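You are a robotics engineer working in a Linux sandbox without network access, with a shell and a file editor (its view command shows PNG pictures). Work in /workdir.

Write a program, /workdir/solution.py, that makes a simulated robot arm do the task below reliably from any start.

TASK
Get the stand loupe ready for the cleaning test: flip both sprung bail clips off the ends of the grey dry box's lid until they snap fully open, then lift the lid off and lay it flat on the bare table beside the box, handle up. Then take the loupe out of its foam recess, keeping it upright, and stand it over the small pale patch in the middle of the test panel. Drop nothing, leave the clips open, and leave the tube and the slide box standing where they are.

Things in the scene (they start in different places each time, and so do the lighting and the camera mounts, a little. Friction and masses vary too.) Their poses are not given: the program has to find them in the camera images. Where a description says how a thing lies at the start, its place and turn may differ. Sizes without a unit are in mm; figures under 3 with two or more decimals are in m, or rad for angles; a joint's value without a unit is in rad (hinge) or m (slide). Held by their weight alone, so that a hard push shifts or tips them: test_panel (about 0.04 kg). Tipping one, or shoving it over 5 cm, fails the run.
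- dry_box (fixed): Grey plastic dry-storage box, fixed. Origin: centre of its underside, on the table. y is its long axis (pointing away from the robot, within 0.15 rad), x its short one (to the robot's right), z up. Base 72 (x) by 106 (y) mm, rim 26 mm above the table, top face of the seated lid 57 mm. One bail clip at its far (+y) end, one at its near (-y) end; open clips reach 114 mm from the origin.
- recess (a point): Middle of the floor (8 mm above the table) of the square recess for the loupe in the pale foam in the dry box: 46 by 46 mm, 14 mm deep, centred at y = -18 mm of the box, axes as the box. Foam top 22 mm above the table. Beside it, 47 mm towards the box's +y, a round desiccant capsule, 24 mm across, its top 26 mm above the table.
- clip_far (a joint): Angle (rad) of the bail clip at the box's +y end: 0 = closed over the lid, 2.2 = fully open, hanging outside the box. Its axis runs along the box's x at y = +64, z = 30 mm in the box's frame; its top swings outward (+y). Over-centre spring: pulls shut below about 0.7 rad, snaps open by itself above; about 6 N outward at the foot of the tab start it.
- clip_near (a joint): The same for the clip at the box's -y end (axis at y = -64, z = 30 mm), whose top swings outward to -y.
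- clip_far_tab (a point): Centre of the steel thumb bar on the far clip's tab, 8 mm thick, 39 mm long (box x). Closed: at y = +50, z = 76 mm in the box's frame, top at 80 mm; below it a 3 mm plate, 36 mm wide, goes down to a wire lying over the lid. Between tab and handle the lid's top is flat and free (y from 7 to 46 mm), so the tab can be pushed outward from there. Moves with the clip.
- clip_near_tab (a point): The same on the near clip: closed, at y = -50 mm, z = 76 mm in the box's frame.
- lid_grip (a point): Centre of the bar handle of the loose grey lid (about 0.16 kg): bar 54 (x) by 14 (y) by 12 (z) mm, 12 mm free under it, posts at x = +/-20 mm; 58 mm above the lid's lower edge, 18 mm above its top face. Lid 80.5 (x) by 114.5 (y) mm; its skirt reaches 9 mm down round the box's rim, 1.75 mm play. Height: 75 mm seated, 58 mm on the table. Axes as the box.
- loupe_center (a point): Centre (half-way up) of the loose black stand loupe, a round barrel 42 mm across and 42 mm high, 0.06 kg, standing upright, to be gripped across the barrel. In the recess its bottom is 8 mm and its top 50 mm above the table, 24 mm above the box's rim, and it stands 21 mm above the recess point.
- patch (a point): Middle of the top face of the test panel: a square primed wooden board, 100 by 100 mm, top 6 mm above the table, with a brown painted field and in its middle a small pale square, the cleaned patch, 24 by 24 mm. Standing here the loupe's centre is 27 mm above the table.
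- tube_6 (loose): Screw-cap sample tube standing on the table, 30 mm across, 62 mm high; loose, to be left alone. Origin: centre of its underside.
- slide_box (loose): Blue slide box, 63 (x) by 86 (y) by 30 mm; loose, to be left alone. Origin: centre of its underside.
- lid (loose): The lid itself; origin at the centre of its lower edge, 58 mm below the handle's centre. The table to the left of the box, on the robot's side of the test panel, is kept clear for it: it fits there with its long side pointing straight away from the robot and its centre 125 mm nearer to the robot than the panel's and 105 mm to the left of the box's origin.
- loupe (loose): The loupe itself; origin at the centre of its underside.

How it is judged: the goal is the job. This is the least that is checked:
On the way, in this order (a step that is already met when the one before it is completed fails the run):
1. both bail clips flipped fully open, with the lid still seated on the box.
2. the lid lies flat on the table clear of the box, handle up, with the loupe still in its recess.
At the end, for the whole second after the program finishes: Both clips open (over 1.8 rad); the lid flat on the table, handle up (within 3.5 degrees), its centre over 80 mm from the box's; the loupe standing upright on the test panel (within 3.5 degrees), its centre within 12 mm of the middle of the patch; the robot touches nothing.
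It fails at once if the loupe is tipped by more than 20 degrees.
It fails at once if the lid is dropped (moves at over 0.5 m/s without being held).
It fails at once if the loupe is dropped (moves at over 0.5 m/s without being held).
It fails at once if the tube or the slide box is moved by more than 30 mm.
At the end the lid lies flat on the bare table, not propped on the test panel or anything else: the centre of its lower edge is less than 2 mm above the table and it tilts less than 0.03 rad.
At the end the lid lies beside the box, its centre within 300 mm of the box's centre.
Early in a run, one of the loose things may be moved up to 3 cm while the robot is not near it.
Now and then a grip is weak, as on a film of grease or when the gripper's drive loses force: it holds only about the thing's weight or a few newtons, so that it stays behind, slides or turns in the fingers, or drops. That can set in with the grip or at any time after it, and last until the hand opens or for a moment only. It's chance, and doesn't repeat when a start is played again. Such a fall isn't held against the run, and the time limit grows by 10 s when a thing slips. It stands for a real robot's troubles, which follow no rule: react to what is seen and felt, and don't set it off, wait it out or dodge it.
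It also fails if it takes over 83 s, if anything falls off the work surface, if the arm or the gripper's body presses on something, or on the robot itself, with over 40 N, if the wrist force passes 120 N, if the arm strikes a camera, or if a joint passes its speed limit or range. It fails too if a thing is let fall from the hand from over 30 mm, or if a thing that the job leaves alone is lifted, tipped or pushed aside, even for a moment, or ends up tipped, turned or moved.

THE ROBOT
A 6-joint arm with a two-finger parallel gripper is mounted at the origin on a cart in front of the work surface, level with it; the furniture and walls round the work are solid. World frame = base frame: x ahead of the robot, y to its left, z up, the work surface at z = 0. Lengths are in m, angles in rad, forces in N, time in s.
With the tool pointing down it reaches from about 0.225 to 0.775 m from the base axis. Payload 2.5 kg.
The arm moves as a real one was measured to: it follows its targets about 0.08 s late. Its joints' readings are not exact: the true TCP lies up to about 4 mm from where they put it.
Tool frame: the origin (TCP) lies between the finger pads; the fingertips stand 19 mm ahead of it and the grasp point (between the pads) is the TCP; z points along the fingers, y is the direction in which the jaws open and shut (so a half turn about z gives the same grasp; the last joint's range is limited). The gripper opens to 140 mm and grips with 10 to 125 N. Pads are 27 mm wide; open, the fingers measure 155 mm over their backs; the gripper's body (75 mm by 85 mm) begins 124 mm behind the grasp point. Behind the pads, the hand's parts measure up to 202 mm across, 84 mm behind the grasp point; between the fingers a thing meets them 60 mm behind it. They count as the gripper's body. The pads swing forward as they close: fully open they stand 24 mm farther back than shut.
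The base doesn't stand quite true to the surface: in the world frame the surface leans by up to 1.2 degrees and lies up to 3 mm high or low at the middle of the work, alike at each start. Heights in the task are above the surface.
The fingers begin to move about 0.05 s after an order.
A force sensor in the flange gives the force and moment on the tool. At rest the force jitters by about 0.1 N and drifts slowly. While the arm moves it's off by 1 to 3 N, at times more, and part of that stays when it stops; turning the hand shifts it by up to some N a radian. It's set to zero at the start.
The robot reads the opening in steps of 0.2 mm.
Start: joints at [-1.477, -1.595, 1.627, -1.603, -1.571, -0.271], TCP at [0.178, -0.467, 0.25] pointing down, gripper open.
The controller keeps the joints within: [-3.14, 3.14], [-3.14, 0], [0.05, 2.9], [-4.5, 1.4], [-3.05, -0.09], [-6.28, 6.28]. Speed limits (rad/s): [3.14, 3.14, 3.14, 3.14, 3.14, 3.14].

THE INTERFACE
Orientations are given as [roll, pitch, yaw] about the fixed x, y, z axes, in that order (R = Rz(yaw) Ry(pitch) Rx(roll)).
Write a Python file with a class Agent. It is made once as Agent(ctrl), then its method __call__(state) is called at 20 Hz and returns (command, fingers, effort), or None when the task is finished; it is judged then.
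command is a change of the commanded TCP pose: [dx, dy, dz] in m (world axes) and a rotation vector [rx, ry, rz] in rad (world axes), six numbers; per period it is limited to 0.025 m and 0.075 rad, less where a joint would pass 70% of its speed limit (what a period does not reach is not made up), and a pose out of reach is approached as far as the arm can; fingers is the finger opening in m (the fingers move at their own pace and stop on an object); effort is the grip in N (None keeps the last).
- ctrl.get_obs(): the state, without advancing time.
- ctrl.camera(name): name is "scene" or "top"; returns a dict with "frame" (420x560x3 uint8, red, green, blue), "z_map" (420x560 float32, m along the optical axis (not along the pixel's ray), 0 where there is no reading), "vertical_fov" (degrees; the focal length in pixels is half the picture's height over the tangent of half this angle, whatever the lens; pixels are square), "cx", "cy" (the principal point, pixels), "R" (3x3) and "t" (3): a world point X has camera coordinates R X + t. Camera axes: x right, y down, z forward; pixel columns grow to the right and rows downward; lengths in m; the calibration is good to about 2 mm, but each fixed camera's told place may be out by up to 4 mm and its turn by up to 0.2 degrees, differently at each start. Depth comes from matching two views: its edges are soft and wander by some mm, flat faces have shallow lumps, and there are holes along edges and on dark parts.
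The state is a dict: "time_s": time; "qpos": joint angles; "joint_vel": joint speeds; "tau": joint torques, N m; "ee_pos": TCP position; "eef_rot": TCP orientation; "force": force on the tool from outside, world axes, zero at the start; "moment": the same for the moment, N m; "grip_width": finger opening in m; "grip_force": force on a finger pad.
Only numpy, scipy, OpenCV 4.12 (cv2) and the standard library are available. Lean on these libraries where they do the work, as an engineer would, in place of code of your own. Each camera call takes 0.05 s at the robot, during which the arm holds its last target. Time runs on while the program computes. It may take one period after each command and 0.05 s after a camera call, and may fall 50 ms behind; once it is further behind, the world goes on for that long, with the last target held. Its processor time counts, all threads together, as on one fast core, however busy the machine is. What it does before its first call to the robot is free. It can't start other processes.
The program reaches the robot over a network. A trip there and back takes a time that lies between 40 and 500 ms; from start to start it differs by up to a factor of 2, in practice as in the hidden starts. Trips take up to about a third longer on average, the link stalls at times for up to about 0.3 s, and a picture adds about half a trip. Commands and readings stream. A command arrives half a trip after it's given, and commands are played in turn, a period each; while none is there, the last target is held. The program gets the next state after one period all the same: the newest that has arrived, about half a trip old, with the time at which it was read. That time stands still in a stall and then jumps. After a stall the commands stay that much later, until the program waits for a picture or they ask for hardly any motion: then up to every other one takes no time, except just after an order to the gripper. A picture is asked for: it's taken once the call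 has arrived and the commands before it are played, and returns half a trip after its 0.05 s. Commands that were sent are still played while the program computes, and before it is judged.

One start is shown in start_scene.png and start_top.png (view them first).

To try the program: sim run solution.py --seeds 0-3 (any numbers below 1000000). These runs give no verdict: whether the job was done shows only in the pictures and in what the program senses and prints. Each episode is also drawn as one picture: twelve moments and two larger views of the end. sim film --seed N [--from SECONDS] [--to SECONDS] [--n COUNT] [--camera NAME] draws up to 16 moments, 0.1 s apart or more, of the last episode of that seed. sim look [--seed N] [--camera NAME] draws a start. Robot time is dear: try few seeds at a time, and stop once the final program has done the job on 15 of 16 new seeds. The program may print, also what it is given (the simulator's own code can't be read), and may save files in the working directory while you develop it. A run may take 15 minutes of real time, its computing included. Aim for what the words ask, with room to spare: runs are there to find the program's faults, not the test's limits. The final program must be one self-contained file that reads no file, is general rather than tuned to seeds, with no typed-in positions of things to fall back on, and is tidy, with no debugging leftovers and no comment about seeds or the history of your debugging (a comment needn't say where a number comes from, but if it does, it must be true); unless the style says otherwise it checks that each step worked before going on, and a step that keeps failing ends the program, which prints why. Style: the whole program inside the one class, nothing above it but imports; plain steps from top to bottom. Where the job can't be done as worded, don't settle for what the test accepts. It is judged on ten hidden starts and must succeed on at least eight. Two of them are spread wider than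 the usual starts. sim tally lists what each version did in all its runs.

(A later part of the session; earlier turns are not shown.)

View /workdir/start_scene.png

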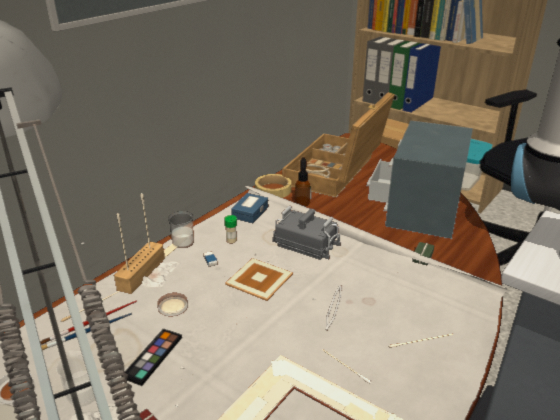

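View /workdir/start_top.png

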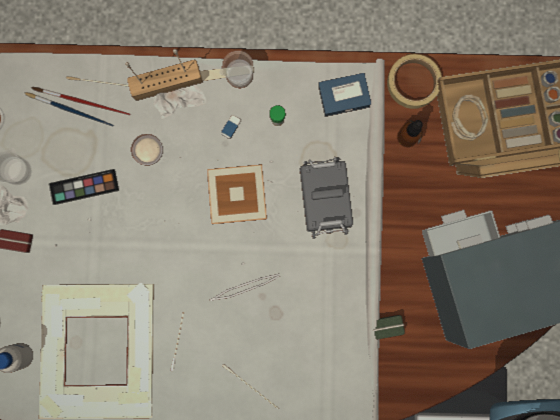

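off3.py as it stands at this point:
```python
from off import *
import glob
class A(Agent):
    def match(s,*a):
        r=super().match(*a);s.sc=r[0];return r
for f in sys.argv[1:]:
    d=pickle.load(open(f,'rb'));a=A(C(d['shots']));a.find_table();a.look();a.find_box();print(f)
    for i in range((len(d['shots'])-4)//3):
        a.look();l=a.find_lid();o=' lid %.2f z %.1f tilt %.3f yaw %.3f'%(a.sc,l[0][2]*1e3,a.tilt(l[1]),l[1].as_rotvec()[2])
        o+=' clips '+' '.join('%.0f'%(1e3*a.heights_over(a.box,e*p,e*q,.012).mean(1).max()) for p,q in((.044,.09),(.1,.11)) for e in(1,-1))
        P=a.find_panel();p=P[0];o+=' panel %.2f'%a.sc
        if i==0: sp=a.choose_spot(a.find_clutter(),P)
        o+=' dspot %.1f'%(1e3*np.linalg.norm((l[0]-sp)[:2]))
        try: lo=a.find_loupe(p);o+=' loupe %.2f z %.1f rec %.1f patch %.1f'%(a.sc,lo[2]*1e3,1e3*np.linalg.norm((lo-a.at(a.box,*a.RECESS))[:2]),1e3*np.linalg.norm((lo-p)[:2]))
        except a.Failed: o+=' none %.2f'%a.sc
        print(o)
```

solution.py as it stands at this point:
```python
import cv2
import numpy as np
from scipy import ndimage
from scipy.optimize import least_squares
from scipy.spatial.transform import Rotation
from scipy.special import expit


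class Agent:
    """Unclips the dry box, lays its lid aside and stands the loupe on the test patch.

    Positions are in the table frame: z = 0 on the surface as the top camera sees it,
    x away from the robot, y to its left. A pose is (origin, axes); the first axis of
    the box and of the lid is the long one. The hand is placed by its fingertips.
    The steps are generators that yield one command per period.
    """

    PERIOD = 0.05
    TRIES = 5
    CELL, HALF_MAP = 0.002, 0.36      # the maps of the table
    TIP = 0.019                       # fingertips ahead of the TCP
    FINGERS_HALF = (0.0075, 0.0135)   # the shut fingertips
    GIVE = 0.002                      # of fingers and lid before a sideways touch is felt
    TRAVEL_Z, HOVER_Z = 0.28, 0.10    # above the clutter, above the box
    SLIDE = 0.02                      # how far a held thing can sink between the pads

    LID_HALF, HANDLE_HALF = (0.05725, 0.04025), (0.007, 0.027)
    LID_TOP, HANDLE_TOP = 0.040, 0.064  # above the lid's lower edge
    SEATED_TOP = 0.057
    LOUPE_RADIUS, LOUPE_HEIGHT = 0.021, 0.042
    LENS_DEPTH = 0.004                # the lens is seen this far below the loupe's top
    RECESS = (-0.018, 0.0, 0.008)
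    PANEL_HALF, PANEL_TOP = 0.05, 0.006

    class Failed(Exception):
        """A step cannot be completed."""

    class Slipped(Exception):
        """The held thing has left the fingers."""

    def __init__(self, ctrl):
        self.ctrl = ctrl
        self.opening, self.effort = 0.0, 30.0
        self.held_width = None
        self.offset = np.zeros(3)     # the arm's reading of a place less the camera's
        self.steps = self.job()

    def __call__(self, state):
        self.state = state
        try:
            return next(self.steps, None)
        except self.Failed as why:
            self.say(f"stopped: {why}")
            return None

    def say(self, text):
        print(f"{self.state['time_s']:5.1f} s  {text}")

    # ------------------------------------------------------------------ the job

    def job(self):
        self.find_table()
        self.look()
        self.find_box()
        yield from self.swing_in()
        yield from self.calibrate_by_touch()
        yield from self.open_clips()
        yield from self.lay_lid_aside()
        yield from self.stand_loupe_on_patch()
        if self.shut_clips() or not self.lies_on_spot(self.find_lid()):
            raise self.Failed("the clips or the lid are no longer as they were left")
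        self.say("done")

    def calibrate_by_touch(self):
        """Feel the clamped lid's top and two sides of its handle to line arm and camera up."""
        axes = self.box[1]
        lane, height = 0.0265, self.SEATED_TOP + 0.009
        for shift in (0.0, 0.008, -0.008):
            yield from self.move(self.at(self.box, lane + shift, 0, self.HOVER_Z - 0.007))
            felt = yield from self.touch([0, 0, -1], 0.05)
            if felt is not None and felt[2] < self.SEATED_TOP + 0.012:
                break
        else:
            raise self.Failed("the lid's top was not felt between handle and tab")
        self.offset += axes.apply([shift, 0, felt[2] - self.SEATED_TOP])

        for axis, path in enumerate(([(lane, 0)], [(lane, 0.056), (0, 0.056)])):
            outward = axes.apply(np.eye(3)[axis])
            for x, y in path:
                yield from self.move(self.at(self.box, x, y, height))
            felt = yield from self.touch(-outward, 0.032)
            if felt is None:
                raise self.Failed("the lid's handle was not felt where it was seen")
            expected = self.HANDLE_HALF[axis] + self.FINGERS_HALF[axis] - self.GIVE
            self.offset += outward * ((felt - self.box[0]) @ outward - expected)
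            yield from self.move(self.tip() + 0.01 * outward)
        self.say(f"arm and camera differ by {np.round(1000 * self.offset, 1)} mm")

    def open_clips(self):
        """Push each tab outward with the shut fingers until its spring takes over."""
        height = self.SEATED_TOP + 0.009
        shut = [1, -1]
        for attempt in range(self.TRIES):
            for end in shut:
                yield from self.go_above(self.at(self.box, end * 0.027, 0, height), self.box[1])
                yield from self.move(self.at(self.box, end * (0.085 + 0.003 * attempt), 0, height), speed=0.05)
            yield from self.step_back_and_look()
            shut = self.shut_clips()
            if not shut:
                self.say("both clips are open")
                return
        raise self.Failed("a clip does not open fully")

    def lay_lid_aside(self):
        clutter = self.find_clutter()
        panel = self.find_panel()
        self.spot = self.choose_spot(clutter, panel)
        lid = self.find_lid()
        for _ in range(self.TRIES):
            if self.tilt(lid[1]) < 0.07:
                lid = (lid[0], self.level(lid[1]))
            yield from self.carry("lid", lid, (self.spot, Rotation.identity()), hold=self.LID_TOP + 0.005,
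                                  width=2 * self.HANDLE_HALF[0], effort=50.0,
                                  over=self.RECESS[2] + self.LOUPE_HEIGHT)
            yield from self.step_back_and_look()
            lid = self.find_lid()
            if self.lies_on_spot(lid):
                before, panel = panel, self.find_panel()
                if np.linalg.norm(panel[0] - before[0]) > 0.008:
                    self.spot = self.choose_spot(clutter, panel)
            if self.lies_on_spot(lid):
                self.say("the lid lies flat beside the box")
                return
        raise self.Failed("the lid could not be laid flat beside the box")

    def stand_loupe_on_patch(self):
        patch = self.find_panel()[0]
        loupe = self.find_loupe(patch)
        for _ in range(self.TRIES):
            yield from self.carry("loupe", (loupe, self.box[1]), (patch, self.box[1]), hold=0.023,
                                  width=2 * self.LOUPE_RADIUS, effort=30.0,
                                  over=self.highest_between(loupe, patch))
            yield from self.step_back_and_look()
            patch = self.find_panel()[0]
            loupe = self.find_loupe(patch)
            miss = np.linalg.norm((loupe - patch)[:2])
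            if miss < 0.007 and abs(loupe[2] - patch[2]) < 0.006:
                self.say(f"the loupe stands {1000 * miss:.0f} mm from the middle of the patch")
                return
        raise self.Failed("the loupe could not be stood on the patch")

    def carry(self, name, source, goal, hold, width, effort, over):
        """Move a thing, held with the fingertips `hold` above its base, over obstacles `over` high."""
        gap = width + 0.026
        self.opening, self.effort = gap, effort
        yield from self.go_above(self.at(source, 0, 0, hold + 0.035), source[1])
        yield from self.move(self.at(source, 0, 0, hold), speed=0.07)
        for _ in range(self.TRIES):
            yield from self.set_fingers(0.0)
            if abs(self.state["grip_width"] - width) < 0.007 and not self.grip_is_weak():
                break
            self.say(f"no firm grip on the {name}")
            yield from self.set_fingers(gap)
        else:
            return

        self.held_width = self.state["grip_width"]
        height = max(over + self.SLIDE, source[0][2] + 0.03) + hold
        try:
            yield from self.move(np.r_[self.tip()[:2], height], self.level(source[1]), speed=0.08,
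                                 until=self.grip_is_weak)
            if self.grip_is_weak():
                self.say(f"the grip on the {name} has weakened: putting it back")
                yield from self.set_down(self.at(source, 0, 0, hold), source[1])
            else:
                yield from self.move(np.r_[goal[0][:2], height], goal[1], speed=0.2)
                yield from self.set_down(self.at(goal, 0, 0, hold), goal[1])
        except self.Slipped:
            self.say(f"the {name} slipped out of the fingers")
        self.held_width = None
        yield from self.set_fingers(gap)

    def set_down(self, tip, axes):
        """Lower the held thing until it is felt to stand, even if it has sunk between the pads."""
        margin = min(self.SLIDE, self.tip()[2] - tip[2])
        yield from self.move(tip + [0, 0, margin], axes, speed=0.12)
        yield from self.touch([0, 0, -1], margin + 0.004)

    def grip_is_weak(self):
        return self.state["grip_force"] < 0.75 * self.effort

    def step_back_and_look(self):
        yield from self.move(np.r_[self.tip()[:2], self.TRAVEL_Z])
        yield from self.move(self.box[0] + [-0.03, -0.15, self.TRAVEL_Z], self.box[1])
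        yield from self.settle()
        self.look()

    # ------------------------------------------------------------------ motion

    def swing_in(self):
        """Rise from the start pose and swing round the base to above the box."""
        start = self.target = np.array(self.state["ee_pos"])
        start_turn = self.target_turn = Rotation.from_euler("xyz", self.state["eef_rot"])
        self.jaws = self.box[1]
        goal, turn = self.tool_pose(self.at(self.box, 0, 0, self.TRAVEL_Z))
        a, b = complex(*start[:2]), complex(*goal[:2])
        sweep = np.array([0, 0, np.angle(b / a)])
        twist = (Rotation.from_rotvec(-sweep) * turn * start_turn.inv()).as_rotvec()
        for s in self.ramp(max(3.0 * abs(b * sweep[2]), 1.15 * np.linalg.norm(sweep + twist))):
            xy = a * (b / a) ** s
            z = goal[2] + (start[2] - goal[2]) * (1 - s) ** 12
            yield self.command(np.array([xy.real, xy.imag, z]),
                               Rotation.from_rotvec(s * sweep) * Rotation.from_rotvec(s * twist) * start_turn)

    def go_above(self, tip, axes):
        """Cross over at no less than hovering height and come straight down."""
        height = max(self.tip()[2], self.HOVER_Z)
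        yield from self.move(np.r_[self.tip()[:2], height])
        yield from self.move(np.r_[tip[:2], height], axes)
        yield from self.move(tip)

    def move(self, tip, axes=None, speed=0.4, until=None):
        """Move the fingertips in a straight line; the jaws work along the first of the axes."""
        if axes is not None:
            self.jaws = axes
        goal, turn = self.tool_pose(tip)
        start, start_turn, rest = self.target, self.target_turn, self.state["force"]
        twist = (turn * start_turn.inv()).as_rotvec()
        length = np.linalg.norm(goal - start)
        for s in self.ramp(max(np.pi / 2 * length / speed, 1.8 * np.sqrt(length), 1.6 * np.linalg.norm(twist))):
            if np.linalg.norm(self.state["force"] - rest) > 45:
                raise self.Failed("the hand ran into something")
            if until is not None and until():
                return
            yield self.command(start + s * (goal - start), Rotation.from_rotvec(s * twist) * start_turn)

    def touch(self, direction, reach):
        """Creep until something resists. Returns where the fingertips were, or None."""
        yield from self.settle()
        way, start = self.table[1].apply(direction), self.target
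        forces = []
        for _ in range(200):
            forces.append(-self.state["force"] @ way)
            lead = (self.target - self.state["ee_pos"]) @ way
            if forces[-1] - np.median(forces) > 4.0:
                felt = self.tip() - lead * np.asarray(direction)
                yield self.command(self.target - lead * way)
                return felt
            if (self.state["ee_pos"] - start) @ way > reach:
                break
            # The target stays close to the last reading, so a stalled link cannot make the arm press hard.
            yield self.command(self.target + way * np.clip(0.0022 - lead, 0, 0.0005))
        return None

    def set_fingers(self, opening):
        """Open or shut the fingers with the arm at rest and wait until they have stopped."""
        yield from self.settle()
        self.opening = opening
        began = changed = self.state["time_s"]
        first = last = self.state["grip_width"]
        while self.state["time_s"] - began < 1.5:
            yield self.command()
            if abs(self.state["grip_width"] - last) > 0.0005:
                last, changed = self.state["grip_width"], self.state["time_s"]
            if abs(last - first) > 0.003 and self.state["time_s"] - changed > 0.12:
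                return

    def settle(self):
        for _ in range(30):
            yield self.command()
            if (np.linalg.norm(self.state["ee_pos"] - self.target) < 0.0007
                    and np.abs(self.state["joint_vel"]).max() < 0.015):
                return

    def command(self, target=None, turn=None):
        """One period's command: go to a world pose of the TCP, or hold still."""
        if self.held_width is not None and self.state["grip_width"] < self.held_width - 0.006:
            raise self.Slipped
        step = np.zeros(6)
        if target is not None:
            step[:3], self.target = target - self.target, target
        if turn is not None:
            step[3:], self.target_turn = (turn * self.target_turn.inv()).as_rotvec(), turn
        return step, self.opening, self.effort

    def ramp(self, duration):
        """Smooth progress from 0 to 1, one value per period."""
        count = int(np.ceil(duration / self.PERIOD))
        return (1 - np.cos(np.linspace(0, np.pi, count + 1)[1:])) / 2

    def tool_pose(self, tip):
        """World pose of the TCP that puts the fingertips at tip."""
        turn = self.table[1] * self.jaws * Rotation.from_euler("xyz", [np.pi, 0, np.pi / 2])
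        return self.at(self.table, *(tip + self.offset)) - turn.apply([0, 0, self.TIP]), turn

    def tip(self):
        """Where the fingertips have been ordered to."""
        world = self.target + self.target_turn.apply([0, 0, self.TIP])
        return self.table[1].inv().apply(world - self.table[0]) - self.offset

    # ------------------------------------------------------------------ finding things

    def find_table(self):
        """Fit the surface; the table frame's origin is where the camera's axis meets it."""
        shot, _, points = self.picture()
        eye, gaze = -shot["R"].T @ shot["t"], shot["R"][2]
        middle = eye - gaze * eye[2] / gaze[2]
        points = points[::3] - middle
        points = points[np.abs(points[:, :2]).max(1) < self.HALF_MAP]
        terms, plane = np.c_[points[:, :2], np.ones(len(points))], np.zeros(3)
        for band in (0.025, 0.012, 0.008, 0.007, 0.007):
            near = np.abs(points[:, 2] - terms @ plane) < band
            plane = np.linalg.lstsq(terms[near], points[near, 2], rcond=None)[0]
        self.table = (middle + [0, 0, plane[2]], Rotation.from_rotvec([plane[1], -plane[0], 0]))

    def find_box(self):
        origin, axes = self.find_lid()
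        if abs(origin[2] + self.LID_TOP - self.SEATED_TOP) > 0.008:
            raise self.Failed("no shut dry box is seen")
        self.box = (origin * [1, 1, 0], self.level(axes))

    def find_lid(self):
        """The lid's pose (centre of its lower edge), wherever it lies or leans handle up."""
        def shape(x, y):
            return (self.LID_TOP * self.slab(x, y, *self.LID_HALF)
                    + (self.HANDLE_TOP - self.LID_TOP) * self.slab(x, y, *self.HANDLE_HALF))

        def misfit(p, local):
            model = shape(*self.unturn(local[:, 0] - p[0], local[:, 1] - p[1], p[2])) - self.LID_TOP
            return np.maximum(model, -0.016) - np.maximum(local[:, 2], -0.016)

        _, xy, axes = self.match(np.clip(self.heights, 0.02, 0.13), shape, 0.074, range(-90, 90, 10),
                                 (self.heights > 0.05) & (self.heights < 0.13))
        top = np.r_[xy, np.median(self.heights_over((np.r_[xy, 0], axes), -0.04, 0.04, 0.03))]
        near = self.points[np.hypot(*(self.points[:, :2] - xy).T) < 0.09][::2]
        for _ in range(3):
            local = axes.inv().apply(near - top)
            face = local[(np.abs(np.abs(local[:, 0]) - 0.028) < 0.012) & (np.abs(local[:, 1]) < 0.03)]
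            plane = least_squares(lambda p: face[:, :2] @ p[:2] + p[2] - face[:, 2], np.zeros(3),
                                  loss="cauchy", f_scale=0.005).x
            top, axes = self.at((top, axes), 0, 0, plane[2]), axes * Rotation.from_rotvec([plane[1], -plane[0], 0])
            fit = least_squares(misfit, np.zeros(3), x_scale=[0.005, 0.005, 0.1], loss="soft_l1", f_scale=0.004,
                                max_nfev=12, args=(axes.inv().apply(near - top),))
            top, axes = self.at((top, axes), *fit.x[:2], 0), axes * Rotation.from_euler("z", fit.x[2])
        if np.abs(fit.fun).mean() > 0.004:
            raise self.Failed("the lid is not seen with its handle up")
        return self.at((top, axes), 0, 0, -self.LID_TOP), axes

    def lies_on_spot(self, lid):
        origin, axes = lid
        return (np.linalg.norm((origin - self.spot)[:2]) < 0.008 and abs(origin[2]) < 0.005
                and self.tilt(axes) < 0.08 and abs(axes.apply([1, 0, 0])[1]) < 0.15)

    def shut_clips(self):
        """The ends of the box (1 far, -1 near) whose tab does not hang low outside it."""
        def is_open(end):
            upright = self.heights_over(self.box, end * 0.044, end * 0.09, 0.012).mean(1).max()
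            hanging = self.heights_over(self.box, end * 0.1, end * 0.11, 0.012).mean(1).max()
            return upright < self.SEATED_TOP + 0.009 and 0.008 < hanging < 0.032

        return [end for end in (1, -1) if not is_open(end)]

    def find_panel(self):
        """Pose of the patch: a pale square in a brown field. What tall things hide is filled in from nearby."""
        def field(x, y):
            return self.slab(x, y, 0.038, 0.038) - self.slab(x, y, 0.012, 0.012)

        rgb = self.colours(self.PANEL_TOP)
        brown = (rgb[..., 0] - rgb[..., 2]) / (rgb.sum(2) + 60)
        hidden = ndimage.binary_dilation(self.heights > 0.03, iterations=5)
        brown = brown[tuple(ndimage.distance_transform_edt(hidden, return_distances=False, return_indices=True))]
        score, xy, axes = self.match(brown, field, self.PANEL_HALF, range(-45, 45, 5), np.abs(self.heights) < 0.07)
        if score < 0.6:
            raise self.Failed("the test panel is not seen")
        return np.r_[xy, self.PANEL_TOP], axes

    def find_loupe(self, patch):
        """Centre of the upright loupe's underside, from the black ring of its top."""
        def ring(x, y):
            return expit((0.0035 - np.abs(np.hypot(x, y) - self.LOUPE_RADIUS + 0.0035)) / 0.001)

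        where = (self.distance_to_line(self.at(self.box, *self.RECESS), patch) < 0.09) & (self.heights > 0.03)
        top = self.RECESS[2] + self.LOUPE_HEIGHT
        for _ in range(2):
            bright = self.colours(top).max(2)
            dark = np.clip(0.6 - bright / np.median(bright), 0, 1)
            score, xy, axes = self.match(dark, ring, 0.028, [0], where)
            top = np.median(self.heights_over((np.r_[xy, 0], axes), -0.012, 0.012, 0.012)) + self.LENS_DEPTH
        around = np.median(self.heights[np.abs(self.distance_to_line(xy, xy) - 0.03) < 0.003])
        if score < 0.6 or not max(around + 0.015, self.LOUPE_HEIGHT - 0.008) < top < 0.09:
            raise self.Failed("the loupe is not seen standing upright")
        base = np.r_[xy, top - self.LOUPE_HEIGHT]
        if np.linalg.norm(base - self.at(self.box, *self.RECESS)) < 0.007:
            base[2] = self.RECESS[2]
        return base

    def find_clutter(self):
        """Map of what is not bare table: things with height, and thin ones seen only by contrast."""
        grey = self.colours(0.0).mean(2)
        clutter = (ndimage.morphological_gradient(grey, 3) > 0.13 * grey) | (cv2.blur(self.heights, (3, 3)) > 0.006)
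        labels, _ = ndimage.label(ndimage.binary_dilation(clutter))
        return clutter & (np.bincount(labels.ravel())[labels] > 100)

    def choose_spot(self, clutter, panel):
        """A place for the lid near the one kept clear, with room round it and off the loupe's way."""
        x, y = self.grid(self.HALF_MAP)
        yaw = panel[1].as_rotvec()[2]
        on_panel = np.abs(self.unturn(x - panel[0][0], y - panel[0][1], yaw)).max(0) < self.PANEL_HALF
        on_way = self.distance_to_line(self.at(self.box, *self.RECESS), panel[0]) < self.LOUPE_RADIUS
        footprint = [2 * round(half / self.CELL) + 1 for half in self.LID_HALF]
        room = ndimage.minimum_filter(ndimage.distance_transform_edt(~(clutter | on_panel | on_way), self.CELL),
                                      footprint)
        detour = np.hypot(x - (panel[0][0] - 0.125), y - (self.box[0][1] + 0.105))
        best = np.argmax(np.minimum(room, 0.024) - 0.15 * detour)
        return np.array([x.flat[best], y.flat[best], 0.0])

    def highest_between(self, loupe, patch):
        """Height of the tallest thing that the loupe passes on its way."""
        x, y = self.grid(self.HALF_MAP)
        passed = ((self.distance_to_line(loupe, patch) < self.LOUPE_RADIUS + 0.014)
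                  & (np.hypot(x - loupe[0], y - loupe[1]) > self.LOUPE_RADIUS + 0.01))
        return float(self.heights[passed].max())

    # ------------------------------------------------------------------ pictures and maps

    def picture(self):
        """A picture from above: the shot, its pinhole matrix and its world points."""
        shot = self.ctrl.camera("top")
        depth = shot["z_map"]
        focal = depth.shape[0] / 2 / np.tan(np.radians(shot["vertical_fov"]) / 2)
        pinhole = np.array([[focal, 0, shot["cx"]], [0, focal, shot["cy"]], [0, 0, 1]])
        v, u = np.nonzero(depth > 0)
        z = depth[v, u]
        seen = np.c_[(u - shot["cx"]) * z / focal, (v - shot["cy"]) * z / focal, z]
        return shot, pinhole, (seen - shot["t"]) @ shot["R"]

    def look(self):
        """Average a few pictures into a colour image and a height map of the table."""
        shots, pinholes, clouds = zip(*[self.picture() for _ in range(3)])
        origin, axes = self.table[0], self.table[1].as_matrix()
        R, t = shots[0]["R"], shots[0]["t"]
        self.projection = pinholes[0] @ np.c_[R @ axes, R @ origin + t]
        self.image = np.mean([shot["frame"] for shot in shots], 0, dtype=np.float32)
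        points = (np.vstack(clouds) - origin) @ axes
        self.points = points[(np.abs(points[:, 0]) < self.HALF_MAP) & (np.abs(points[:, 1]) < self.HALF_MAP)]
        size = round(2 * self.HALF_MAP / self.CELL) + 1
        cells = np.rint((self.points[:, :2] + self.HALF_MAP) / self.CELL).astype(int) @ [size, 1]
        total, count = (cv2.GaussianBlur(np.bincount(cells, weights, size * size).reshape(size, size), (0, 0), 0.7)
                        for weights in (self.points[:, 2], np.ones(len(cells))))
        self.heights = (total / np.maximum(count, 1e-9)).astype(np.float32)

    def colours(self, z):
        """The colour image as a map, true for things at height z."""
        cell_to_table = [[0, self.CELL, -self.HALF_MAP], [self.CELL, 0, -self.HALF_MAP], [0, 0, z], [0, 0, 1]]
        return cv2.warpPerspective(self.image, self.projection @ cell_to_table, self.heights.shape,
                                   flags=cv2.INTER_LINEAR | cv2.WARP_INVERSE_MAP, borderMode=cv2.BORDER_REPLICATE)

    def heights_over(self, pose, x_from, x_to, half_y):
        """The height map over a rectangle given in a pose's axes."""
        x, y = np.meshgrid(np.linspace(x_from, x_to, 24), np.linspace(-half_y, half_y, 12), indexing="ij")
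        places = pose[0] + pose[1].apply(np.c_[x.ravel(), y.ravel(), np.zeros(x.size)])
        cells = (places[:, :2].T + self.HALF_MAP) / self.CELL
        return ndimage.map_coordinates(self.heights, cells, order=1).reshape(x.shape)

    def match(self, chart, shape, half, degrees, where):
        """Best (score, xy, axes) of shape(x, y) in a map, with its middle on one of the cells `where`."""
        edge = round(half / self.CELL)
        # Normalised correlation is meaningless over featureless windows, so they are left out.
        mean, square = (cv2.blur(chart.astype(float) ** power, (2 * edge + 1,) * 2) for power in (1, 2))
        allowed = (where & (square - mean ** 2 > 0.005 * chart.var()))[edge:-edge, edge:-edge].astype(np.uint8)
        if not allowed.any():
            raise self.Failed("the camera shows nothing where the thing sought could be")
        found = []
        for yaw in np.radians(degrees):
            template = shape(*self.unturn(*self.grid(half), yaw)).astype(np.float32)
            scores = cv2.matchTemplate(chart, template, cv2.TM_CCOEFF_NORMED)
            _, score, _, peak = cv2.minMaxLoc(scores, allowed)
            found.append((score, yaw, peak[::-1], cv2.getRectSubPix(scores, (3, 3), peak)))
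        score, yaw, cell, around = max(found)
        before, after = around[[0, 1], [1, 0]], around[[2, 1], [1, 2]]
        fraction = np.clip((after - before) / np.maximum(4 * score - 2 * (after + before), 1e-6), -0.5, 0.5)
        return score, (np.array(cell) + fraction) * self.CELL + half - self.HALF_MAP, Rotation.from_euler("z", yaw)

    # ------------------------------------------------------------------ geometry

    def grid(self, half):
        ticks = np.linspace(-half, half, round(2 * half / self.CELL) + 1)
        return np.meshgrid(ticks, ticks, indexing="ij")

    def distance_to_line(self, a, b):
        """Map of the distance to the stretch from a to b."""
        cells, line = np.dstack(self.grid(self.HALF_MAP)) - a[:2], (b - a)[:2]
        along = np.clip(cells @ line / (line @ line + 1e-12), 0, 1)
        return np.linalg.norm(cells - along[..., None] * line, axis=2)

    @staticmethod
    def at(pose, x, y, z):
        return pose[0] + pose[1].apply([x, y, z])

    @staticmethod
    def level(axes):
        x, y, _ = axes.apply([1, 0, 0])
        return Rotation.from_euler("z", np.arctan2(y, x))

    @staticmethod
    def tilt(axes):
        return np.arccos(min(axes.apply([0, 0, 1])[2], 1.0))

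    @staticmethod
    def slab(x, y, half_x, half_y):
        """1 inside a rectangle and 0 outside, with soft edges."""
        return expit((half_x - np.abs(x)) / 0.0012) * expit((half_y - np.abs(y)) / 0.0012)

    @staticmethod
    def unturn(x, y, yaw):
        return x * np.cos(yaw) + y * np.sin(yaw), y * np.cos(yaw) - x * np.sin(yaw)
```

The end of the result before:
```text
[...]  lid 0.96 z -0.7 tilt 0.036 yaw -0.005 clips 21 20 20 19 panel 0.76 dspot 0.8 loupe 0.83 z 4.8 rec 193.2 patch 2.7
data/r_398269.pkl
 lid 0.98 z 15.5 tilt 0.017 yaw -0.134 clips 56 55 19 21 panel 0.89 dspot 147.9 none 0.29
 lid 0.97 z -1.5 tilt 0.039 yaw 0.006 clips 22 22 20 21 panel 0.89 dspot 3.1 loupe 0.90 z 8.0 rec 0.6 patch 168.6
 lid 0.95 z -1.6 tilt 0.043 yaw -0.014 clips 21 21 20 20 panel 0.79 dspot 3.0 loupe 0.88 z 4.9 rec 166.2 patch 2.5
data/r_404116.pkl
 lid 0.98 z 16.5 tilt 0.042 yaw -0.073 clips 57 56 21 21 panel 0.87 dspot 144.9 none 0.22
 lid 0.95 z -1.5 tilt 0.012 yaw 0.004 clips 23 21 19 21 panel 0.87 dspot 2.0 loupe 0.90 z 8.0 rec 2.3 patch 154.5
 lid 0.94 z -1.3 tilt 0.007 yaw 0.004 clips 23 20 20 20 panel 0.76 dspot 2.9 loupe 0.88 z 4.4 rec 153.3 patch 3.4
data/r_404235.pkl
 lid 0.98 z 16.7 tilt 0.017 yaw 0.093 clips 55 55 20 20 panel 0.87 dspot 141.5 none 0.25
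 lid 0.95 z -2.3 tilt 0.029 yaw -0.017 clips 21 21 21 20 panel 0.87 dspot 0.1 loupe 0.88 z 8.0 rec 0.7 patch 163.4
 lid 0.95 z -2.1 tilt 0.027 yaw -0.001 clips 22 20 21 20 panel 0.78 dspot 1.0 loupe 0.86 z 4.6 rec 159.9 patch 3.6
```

```bash
cd /workdir; mv data/r_* old/; sed -i 's/self.tilt(axes) < 0.08/self.tilt(axes) < 0.1/; s/self.tilt(lid\[1\]) < 0.07/self.tilt(lid[1]) < 0.08/' solution.py
cat solution.py > t1.py; cat >> t1.py <<'E'
_B=Agent
class Agent(_B):
    done=();fake=None
    def grip_is_weak(s):
        return super().grip_is_weak() or (s.fake is not None and s.held_width is not None and s.tip()[2]>s.fake)
    def carry(s,name,source,goal,**k):
        n=s.done.count(name); s.done+=(name,)
        s.fake=source[0][2]+k['hold']+0.025 if n==0 else None
        if name=='loupe' and n==1: goal=(goal[0]+[0.015,-0.022,0],goal[1])
        print('carry',name,source[0],goal[0])
        yield from super().carry(name,source,goal,**k)
E
cat dbg_tail.py >> t1.py; sim run t1.py --seeds 5; python3 off3.py data/r_*; mv data/r_* old/
```

```text
seed 5: ran (78.05 s, 0.88 s of it while the program computed)
  peaks (forces smoothed over 0.04 s; joint_speed as a share of its limit): {'wrist_N': 19.43, 'joint_speed': 0.32}
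  printed:
     14.1 s  arm and camera differ by [-1.3 -3.1  3.6] mm
     22.2 s  both clips are open
    carry lid [-0.0917 -0.1009  0.015 ] [-0.214  0.006  0.   ]
     26.2 s  the grip on the lid has weakened: putting it back
    carry lid [-0.0906 -0.1005  0.015 ] [-0.214  0.006  0.   ]
     43.3 s  the lid lies flat beside the box
    carry loupe [-0.1091 -0.0973  0.008 ] [-0.0682  0.1183  0.006 ]
     47.3 s  the grip on the loupe has weakened: putting it back
    carry loupe [-0.1102 -0.0972  0.008 ] [-0.0532  0.0963  0.006 ]
    carry loupe [-0.0557  0.0954  0.0039] [-0.0682  0.1185  0.006 ]
     76.1 s  the loupe stands 2 mm from the middle of the patch
     76.1 s  done
    data/r_394380.pkl
seed 5 drawn, picture: /workdir/pics/film_20_5.png
1 run
data/r_394380.pkl
 lid 0.98 z 15.0 tilt 0.011 yaw -0.065 clips 55 55 19 21 panel 0.91 dspot 162.4 none 0.33
 lid 0.98 z 15.0 tilt 0.025 yaw -0.055 clips 55 54 20 22 panel 0.91 dspot 163.0 none 0.33
 lid 0.96 z -1.2 tilt 0.012 yaw -0.001 clips 21 20 20 22 panel 0.91 dspot 2.2 loupe 0.87 z 8.0 rec 0.9 patch 219.5
 lid 0.96 z -1.5 tilt 0.012 yaw -0.010 clips 20 20 20 21 panel 0.91 dspot 1.9 loupe 0.89 z 8.0 rec 1.9 patch 219.6
 lid 0.96 z -1.4 tilt 0.023 yaw 0.001 clips 20 20 21 22 panel 0.74 dspot 2.2 loupe 0.89 z 3.9 rec 200.4 patch 26.3
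 lid 0.96 z -1.6 tilt 0.024 yaw 0.001 clips 21 20 20 21 panel 0.80 dspot 2.0 loupe 0.89 z 3.9 rec 219.6 patch 2.3
```

```bash
cd /workdir; sim run solution.py --seeds 100-107 | grep -v -e 'both clips' -e 'printed' -e 'lies flat'
```

```text
seed 100: ran (48.31 s, 0.59 s of it while the program computed)
  peaks (forces smoothed over 0.04 s; joint_speed as a share of its limit): {'wrist_N': 18.32, 'joint_speed': 0.34}
     14.1 s  arm and camera differ by [-1.1  3.1 -2. ] mm
     46.4 s  the loupe stands 4 mm from the middle of the patch
     46.4 s  done
seed 101: ran (48.73 s, 0.57 s of it while the program computed)
  peaks (forces smoothed over 0.04 s; joint_speed as a share of its limit): {'wrist_N': 14.87, 'joint_speed': 0.31}
     15.6 s  arm and camera differ by [-2.3 -5.  -0.6] mm
     46.9 s  the loupe stands 2 mm from the middle of the patch
     46.9 s  done
seed 102: ran (55.43 s, 0.64 s of it while the program computed)
  peaks (forces smoothed over 0.04 s; joint_speed as a share of its limit): {'wrist_N': 16.79, 'joint_speed': 0.33}
     15.9 s  arm and camera differ by [-6.4 -7.3 -2.2] mm
     39.0 s  the grip on the loupe has weakened: putting it back
     53.5 s  the loupe stands 2 mm from the middle of the patch
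     53.5 s  done
seed 103: ran (48.28 s, 0.57 s of it while the program computed)
  peaks (forces smoothed over 0.04 s; joint_speed as a share of its limit): {'wrist_N': 19.8, 'joint_speed': 0.32}
     15.2 s  arm and camera differ by [ -2.9 -11.    3. ] mm
     46.4 s  the loupe stands 2 mm from the middle of the patch
     46.4 s  done
seed 104: ran (48.13 s, 0.62 s of it while the program computed)
  peaks (forces smoothed over 0.04 s; joint_speed as a share of its limit): {'wrist_N': 22.65, 'joint_speed': 0.32}
     13.9 s  arm and camera differ by [ 1.5 -4.2  2.5] mm
     46.2 s  the loupe stands 4 mm from the middle of the patch
     46.2 s  done
seed 105: ran (49.69 s, 0.6 s of it while the program computed)
  peaks (forces smoothed over 0.04 s; joint_speed as a share of its limit): {'wrist_N': 20.62, 'joint_speed': 0.32}
     16.2 s  arm and camera differ by [-5.1 -9.2 -3.2] mm
     47.9 s  the loupe stands 4 mm from the middle of the patch
     47.9 s  done
seed 106: ran (47.6 s, 0.55 s of it while the program computed)
  peaks (forces smoothed over 0.04 s; joint_speed as a share of its limit): {'wrist_N': 17.56, 'joint_speed': 0.32}
     14.3 s  arm and camera differ by [ 0.4 -0.3 -1. ] mm
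     45.8 s  the loupe stands 4 mm from the middle of the patch
     45.8 s  done
seed 107: ran (53.33 s, 0.63 s of it while the program computed)
  peaks (forces smoothed over 0.04 s; joint_speed as a share of its limit): {'wrist_N': 16.16, 'joint_speed': 0.32}
     14.5 s  arm and camera differ by [-3.6  0.   0.9] mm
     26.1 s  the grip on the lid has weakened: putting it back
     51.5 s  the loupe stands 3 mm from the middle of the patch
     51.5 s  done
seed 100 drawn, picture: /workdir/pics/film_28_100.png
seed 101 drawn, picture: /workdir/pics/film_28_101.png
seed 102 drawn, picture: /workdir/pics/film_28_102.png
seed 103 drawn, picture: /workdir/pics/film_28_103.png
seed 104 drawn, picture: /workdir/pics/film_28_104.png
seed 105 drawn, picture: /workdir/pics/film_28_105.png
seed 106 drawn, picture: /workdir/pics/film_28_106.png
seed 107 drawn, picture: /workdir/pics/film_28_107.png
8 run
```

```bash
cd /workdir; sed -i 's/self.touch(-outward, 0.032)/self.touch(-outward, 0.042)/' solution.py; grep -n 'outward, 0.04' solution.py; sim run solution.py --seeds 200-215 > final.log; grep -v -e 'both clips' -e 'printed' -e 'lies flat' final.log
python3 - <<'E'
import cv2,glob,numpy as np
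ims=[cv2.imread(sorted(glob.glob(f'pics/film_*_{s}.png'))[-1]) for s in range(200,216)]
t=[np.hstack([m[790:1090,170:400],m[790:1090,800:1060]]) for m in ims]
cv2.imwrite('a.png',np.vstack([np.hstack(t[i:i+4]) for i in range(0,16,4)]))
E
```

View /workdir/a.png

```text
91:            felt = yield from self.touch(-outward, 0.042)
seed 200: ran (55.73 s, 0.75 s of it while the program computed)
  peaks (forces smoothed over 0.04 s; joint_speed as a share of its limit): {'wrist_N': 25.93, 'joint_speed': 0.33}
     14.6 s  arm and camera differ by [ 0.7 -1.2 -4.6] mm
     26.3 s  the grip on the lid has weakened: putting it back
     53.8 s  the loupe stands 4 mm from the middle of the patch
     53.8 s  done
seed 201: ran (47.58 s, 0.56 s of it while the program computed)
  peaks (forces smoothed over 0.04 s; joint_speed as a share of its limit): {'wrist_N': 17.16, 'joint_speed': 0.32}
     15.4 s  arm and camera differ by [-1.2 -5.1 -1. ] mm
     45.7 s  the loupe stands 2 mm from the middle of the patch
     45.7 s  done
seed 202: ran (48.17 s, 0.61 s of it while the program computed)
  peaks (forces smoothed over 0.04 s; joint_speed as a share of its limit): {'wrist_N': 16.34, 'joint_speed': 0.33}
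     15.6 s  arm and camera differ by [-6.2 -1.4 -5.7] mm
     46.3 s  the loupe stands 5 mm from the middle of the patch
     46.3 s  done
seed 203: ran (62.97 s, 0.7 s of it while the program computed)
  peaks (forces smoothed over 0.04 s; joint_speed as a share of its limit): {'wrist_N': 16.24, 'joint_speed': 0.32}
     15.3 s  arm and camera differ by [ 0.2 -9.2  0.2] mm
     39.0 s  the grip on the loupe has weakened: putting it back
     46.4 s  the grip on the loupe has weakened: putting it back
     61.0 s  the loupe stands 2 mm from the middle of the patch
     61.0 s  done
seed 204: ran (47.02 s, 0.63 s of it while the program computed)
  peaks (forces smoothed over 0.04 s; joint_speed as a share of its limit): {'wrist_N': 16.12, 'joint_speed': 0.35}
     14.7 s  arm and camera differ by [-5.6 -1.3  3. ] mm
     45.1 s  the loupe stands 3 mm from the middle of the patch
     45.1 s  done
seed 205: ran (48.14 s, 0.62 s of it while the program computed)
  peaks (forces smoothed over 0.04 s; joint_speed as a share of its limit): {'wrist_N': 17.31, 'joint_speed': 0.32}
     15.0 s  arm and camera differ by [ 0.3 -4.8 -5.1] mm
     46.2 s  the loupe stands 3 mm from the middle of the patch
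     46.2 s  done
seed 206: ran (48.4 s, 0.57 s of it while the program computed)
  peaks (forces smoothed over 0.04 s; joint_speed as a share of its limit): {'wrist_N': 17.8, 'joint_speed': 0.36}
     14.4 s  arm and camera differ by [-0.9 -2.3  1.6] mm
     46.4 s  the loupe stands 4 mm from the middle of the patch
     46.4 s  done
seed 207: ran (47.41 s, 0.64 s of it while the program computed)
  peaks (forces smoothed over 0.04 s; joint_speed as a share of its limit): {'wrist_N': 16.43, 'joint_speed': 0.33}
     14.8 s  arm and camera differ by [ 0.4 -1.5 -5. ] mm
     45.5 s  the loupe stands 4 mm from the middle of the patch
     45.5 s  done
seed 208: ran (48.44 s, 0.61 s of it while the program computed)
  peaks (forces smoothed over 0.04 s; joint_speed as a share of its limit): {'wrist_N': 18.35, 'joint_speed': 0.32}
     15.2 s  arm and camera differ by [-1.9 -4.1 -2.1] mm
     46.6 s  the loupe stands 4 mm from the middle of the patch
     46.6 s  done
seed 209: ran (47.18 s, 0.62 s of it while the program computed)
  peaks (forces smoothed over 0.04 s; joint_speed as a share of its limit): {'wrist_N': 17.39, 'joint_speed': 0.32}
     14.1 s  arm and camera differ by [ 1.7 -0.7 -1.8] mm
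     45.3 s  the loupe stands 3 mm from the middle of the patch
     45.3 s  done
seed 210: ran (47.35 s, 0.55 s of it while the program computed)
  peaks (forces smoothed over 0.04 s; joint_speed as a share of its limit): {'wrist_N': 15.55, 'joint_speed': 0.32}
     14.4 s  arm and camera differ by [-1.4  3.3 -1.8] mm
     45.4 s  the loupe stands 4 mm from the middle of the patch
     45.4 s  done
seed 211: ran (48.86 s, 0.59 s of it while the program computed)
  peaks (forces smoothed over 0.04 s; joint_speed as a share of its limit): {'wrist_N': 16.92, 'joint_speed': 0.33}
     14.9 s  arm and camera differ by [-0.7 -2.4  0.2] mm
     47.0 s  the loupe stands 3 mm from the middle of the patch
     47.0 s  done
seed 212: ran (48.18 s, 0.62 s of it while the program computed)
  peaks (forces smoothed over 0.04 s; joint_speed as a share of its limit): {'wrist_N': 16.28, 'joint_speed': 0.32}
     15.1 s  arm and camera differ by [-3.7 -3.5 -2.2] mm
     46.3 s  the loupe stands 3 mm from the middle of the patch
     46.3 s  done
seed 213: ran (47.86 s, 0.61 s of it while the program computed)
  peaks (forces smoothed over 0.04 s; joint_speed as a share of its limit): {'wrist_N': 14.24, 'joint_speed': 0.32}
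     15.1 s  arm and camera differ by [-4.1 -4.1 -2.6] mm
     46.0 s  the loupe stands 6 mm from the middle of the patch
     46.0 s  done
seed 214: ran (50.14 s, 0.57 s of it while the program computed)
  peaks (forces smoothed over 0.04 s; joint_speed as a share of its limit): {'wrist_N': 20.45, 'joint_speed': 0.35}
     16.6 s  arm and camera differ by [-1.  -2.2 -8.8] mm
     48.2 s  the loupe stands 4 mm from the middle of the patch
     48.2 s  done
seed 215: ran (49.15 s, 0.62 s of it while the program computed)
  peaks (forces smoothed over 0.04 s; joint_speed as a share of its limit): {'wrist_N': 23.34, 'joint_speed': 0.32}
     15.7 s  arm and camera differ by [-2.  -6.1 -2.2] mm
     47.2 s  the loupe stands 3 mm from the middle of the patch
     47.2 s  done
seed 200 drawn, picture: /workdir/pics/film_44_200.png
seed 201 drawn, picture: /workdir/pics/film_44_201.png
seed 202 drawn, picture: /workdir/pics/film_44_202.png
seed 203 drawn, picture: /workdir/pics/film_44_203.png
seed 204 drawn, picture: /workdir/pics/film_44_204.png
seed 205 drawn, picture: /workdir/pics/film_44_205.png
seed 206 drawn, picture: /workdir/pics/film_44_206.png
seed 207 drawn, picture: /workdir/pics/film_44_207.png
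seed 208 drawn, picture: /workdir/pics/film_44_208.png
seed 209 drawn, picture: /workdir/pics/film_44_209.png
seed 210 drawn, picture: /workdir/pics/film_44_210.png
seed 211 drawn, picture: /workdir/pics/film_44_211.png
seed 212 drawn, picture: /workdir/pics/film_44_212.png
seed 213 drawn, picture: /workdir/pics/film_44_213.png
seed 214 drawn, picture: /workdir/pics/film_44_214.png
seed 215 drawn, picture: /workdir/pics/film_44_215.png
16 run
```

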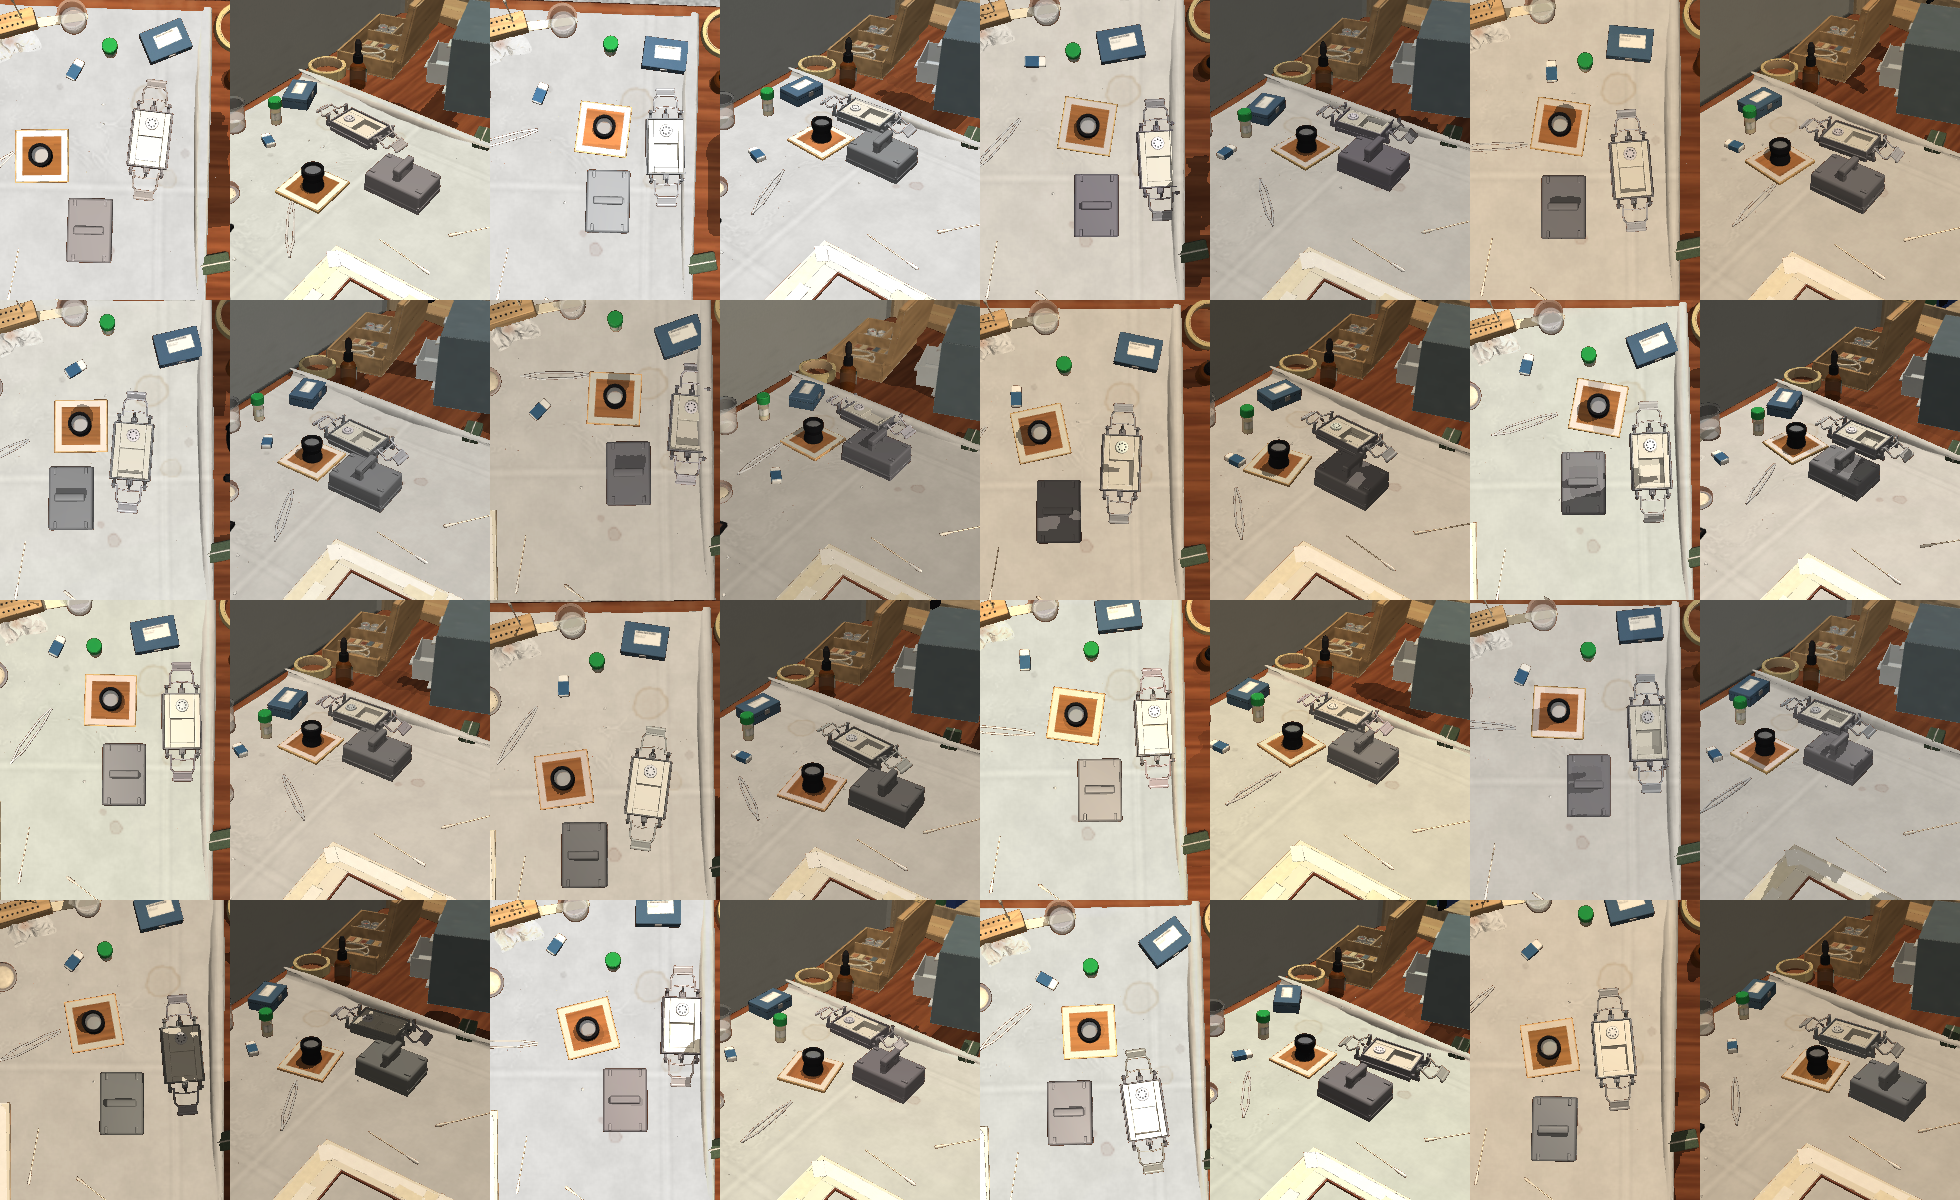

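```bash
cd /workdir; sim tally; grep -nE 'seed|pickle|[^_]open\(|print\(' solution.py; head -10 solution.py; rm -rf data old __pycache__ dbg.py dbg_tail.py t1.py snap.py v.py v2.py v3.py v4.py off.py off2.py off3.py lg.py a.png b.png; ls
```

```text
version 1, snap.py: 6 runs, on seeds 0-5; peak wrist force 0 N, highest fall 0 mm, largest shift of a thing to be left alone 0 mm
version 2, dbg.py: 1 runs, on seeds 0; peak wrist force 12 N, highest fall 0 mm, largest shift of a thing to be left alone 0 mm
version 3, dbg.py: 5 runs, on seeds 1-5; peak wrist force 19 N, highest fall 0 mm, largest shift of a thing to be left alone 0 mm
version 4, t1.py: 1 runs, on seeds 5; peak wrist force 122 N, highest fall 5 mm, largest shift of a thing to be left alone 0 mm
version 5, dbg.py: 6 runs, on seeds 10-15; peak wrist force 25 N, highest fall 0 mm, largest shift of a thing to be left alone 0 mm
version 6, t1.py: 1 runs, on seeds 5; peak wrist force 19 N, highest fall 0 mm, largest shift of a thing to be left alone 0 mm
version 7, solution.py: 8 runs, on seeds 100-107; peak wrist force 23 N, highest fall 0 mm, largest shift of a thing to be left alone 0 mm
version 8, solution.py as it stands: 16 runs, on seeds 200-215; peak wrist force 26 N, highest fall 0 mm, largest shift of a thing to be left alone 0 mm
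57:        print(f"{self.state['time_s']:5.1f} s  {text}")
import cv2
import numpy as np
from scipy import ndimage
from scipy.optimize import least_squares
from scipy.spatial.transform import Rotation
from scipy.special import expit


class Agent:
    """Unclips the dry box, lays its lid aside and stands the loupe on the test patch.
final.log
pics
solution.py
start_scene.png
start_top.png
```

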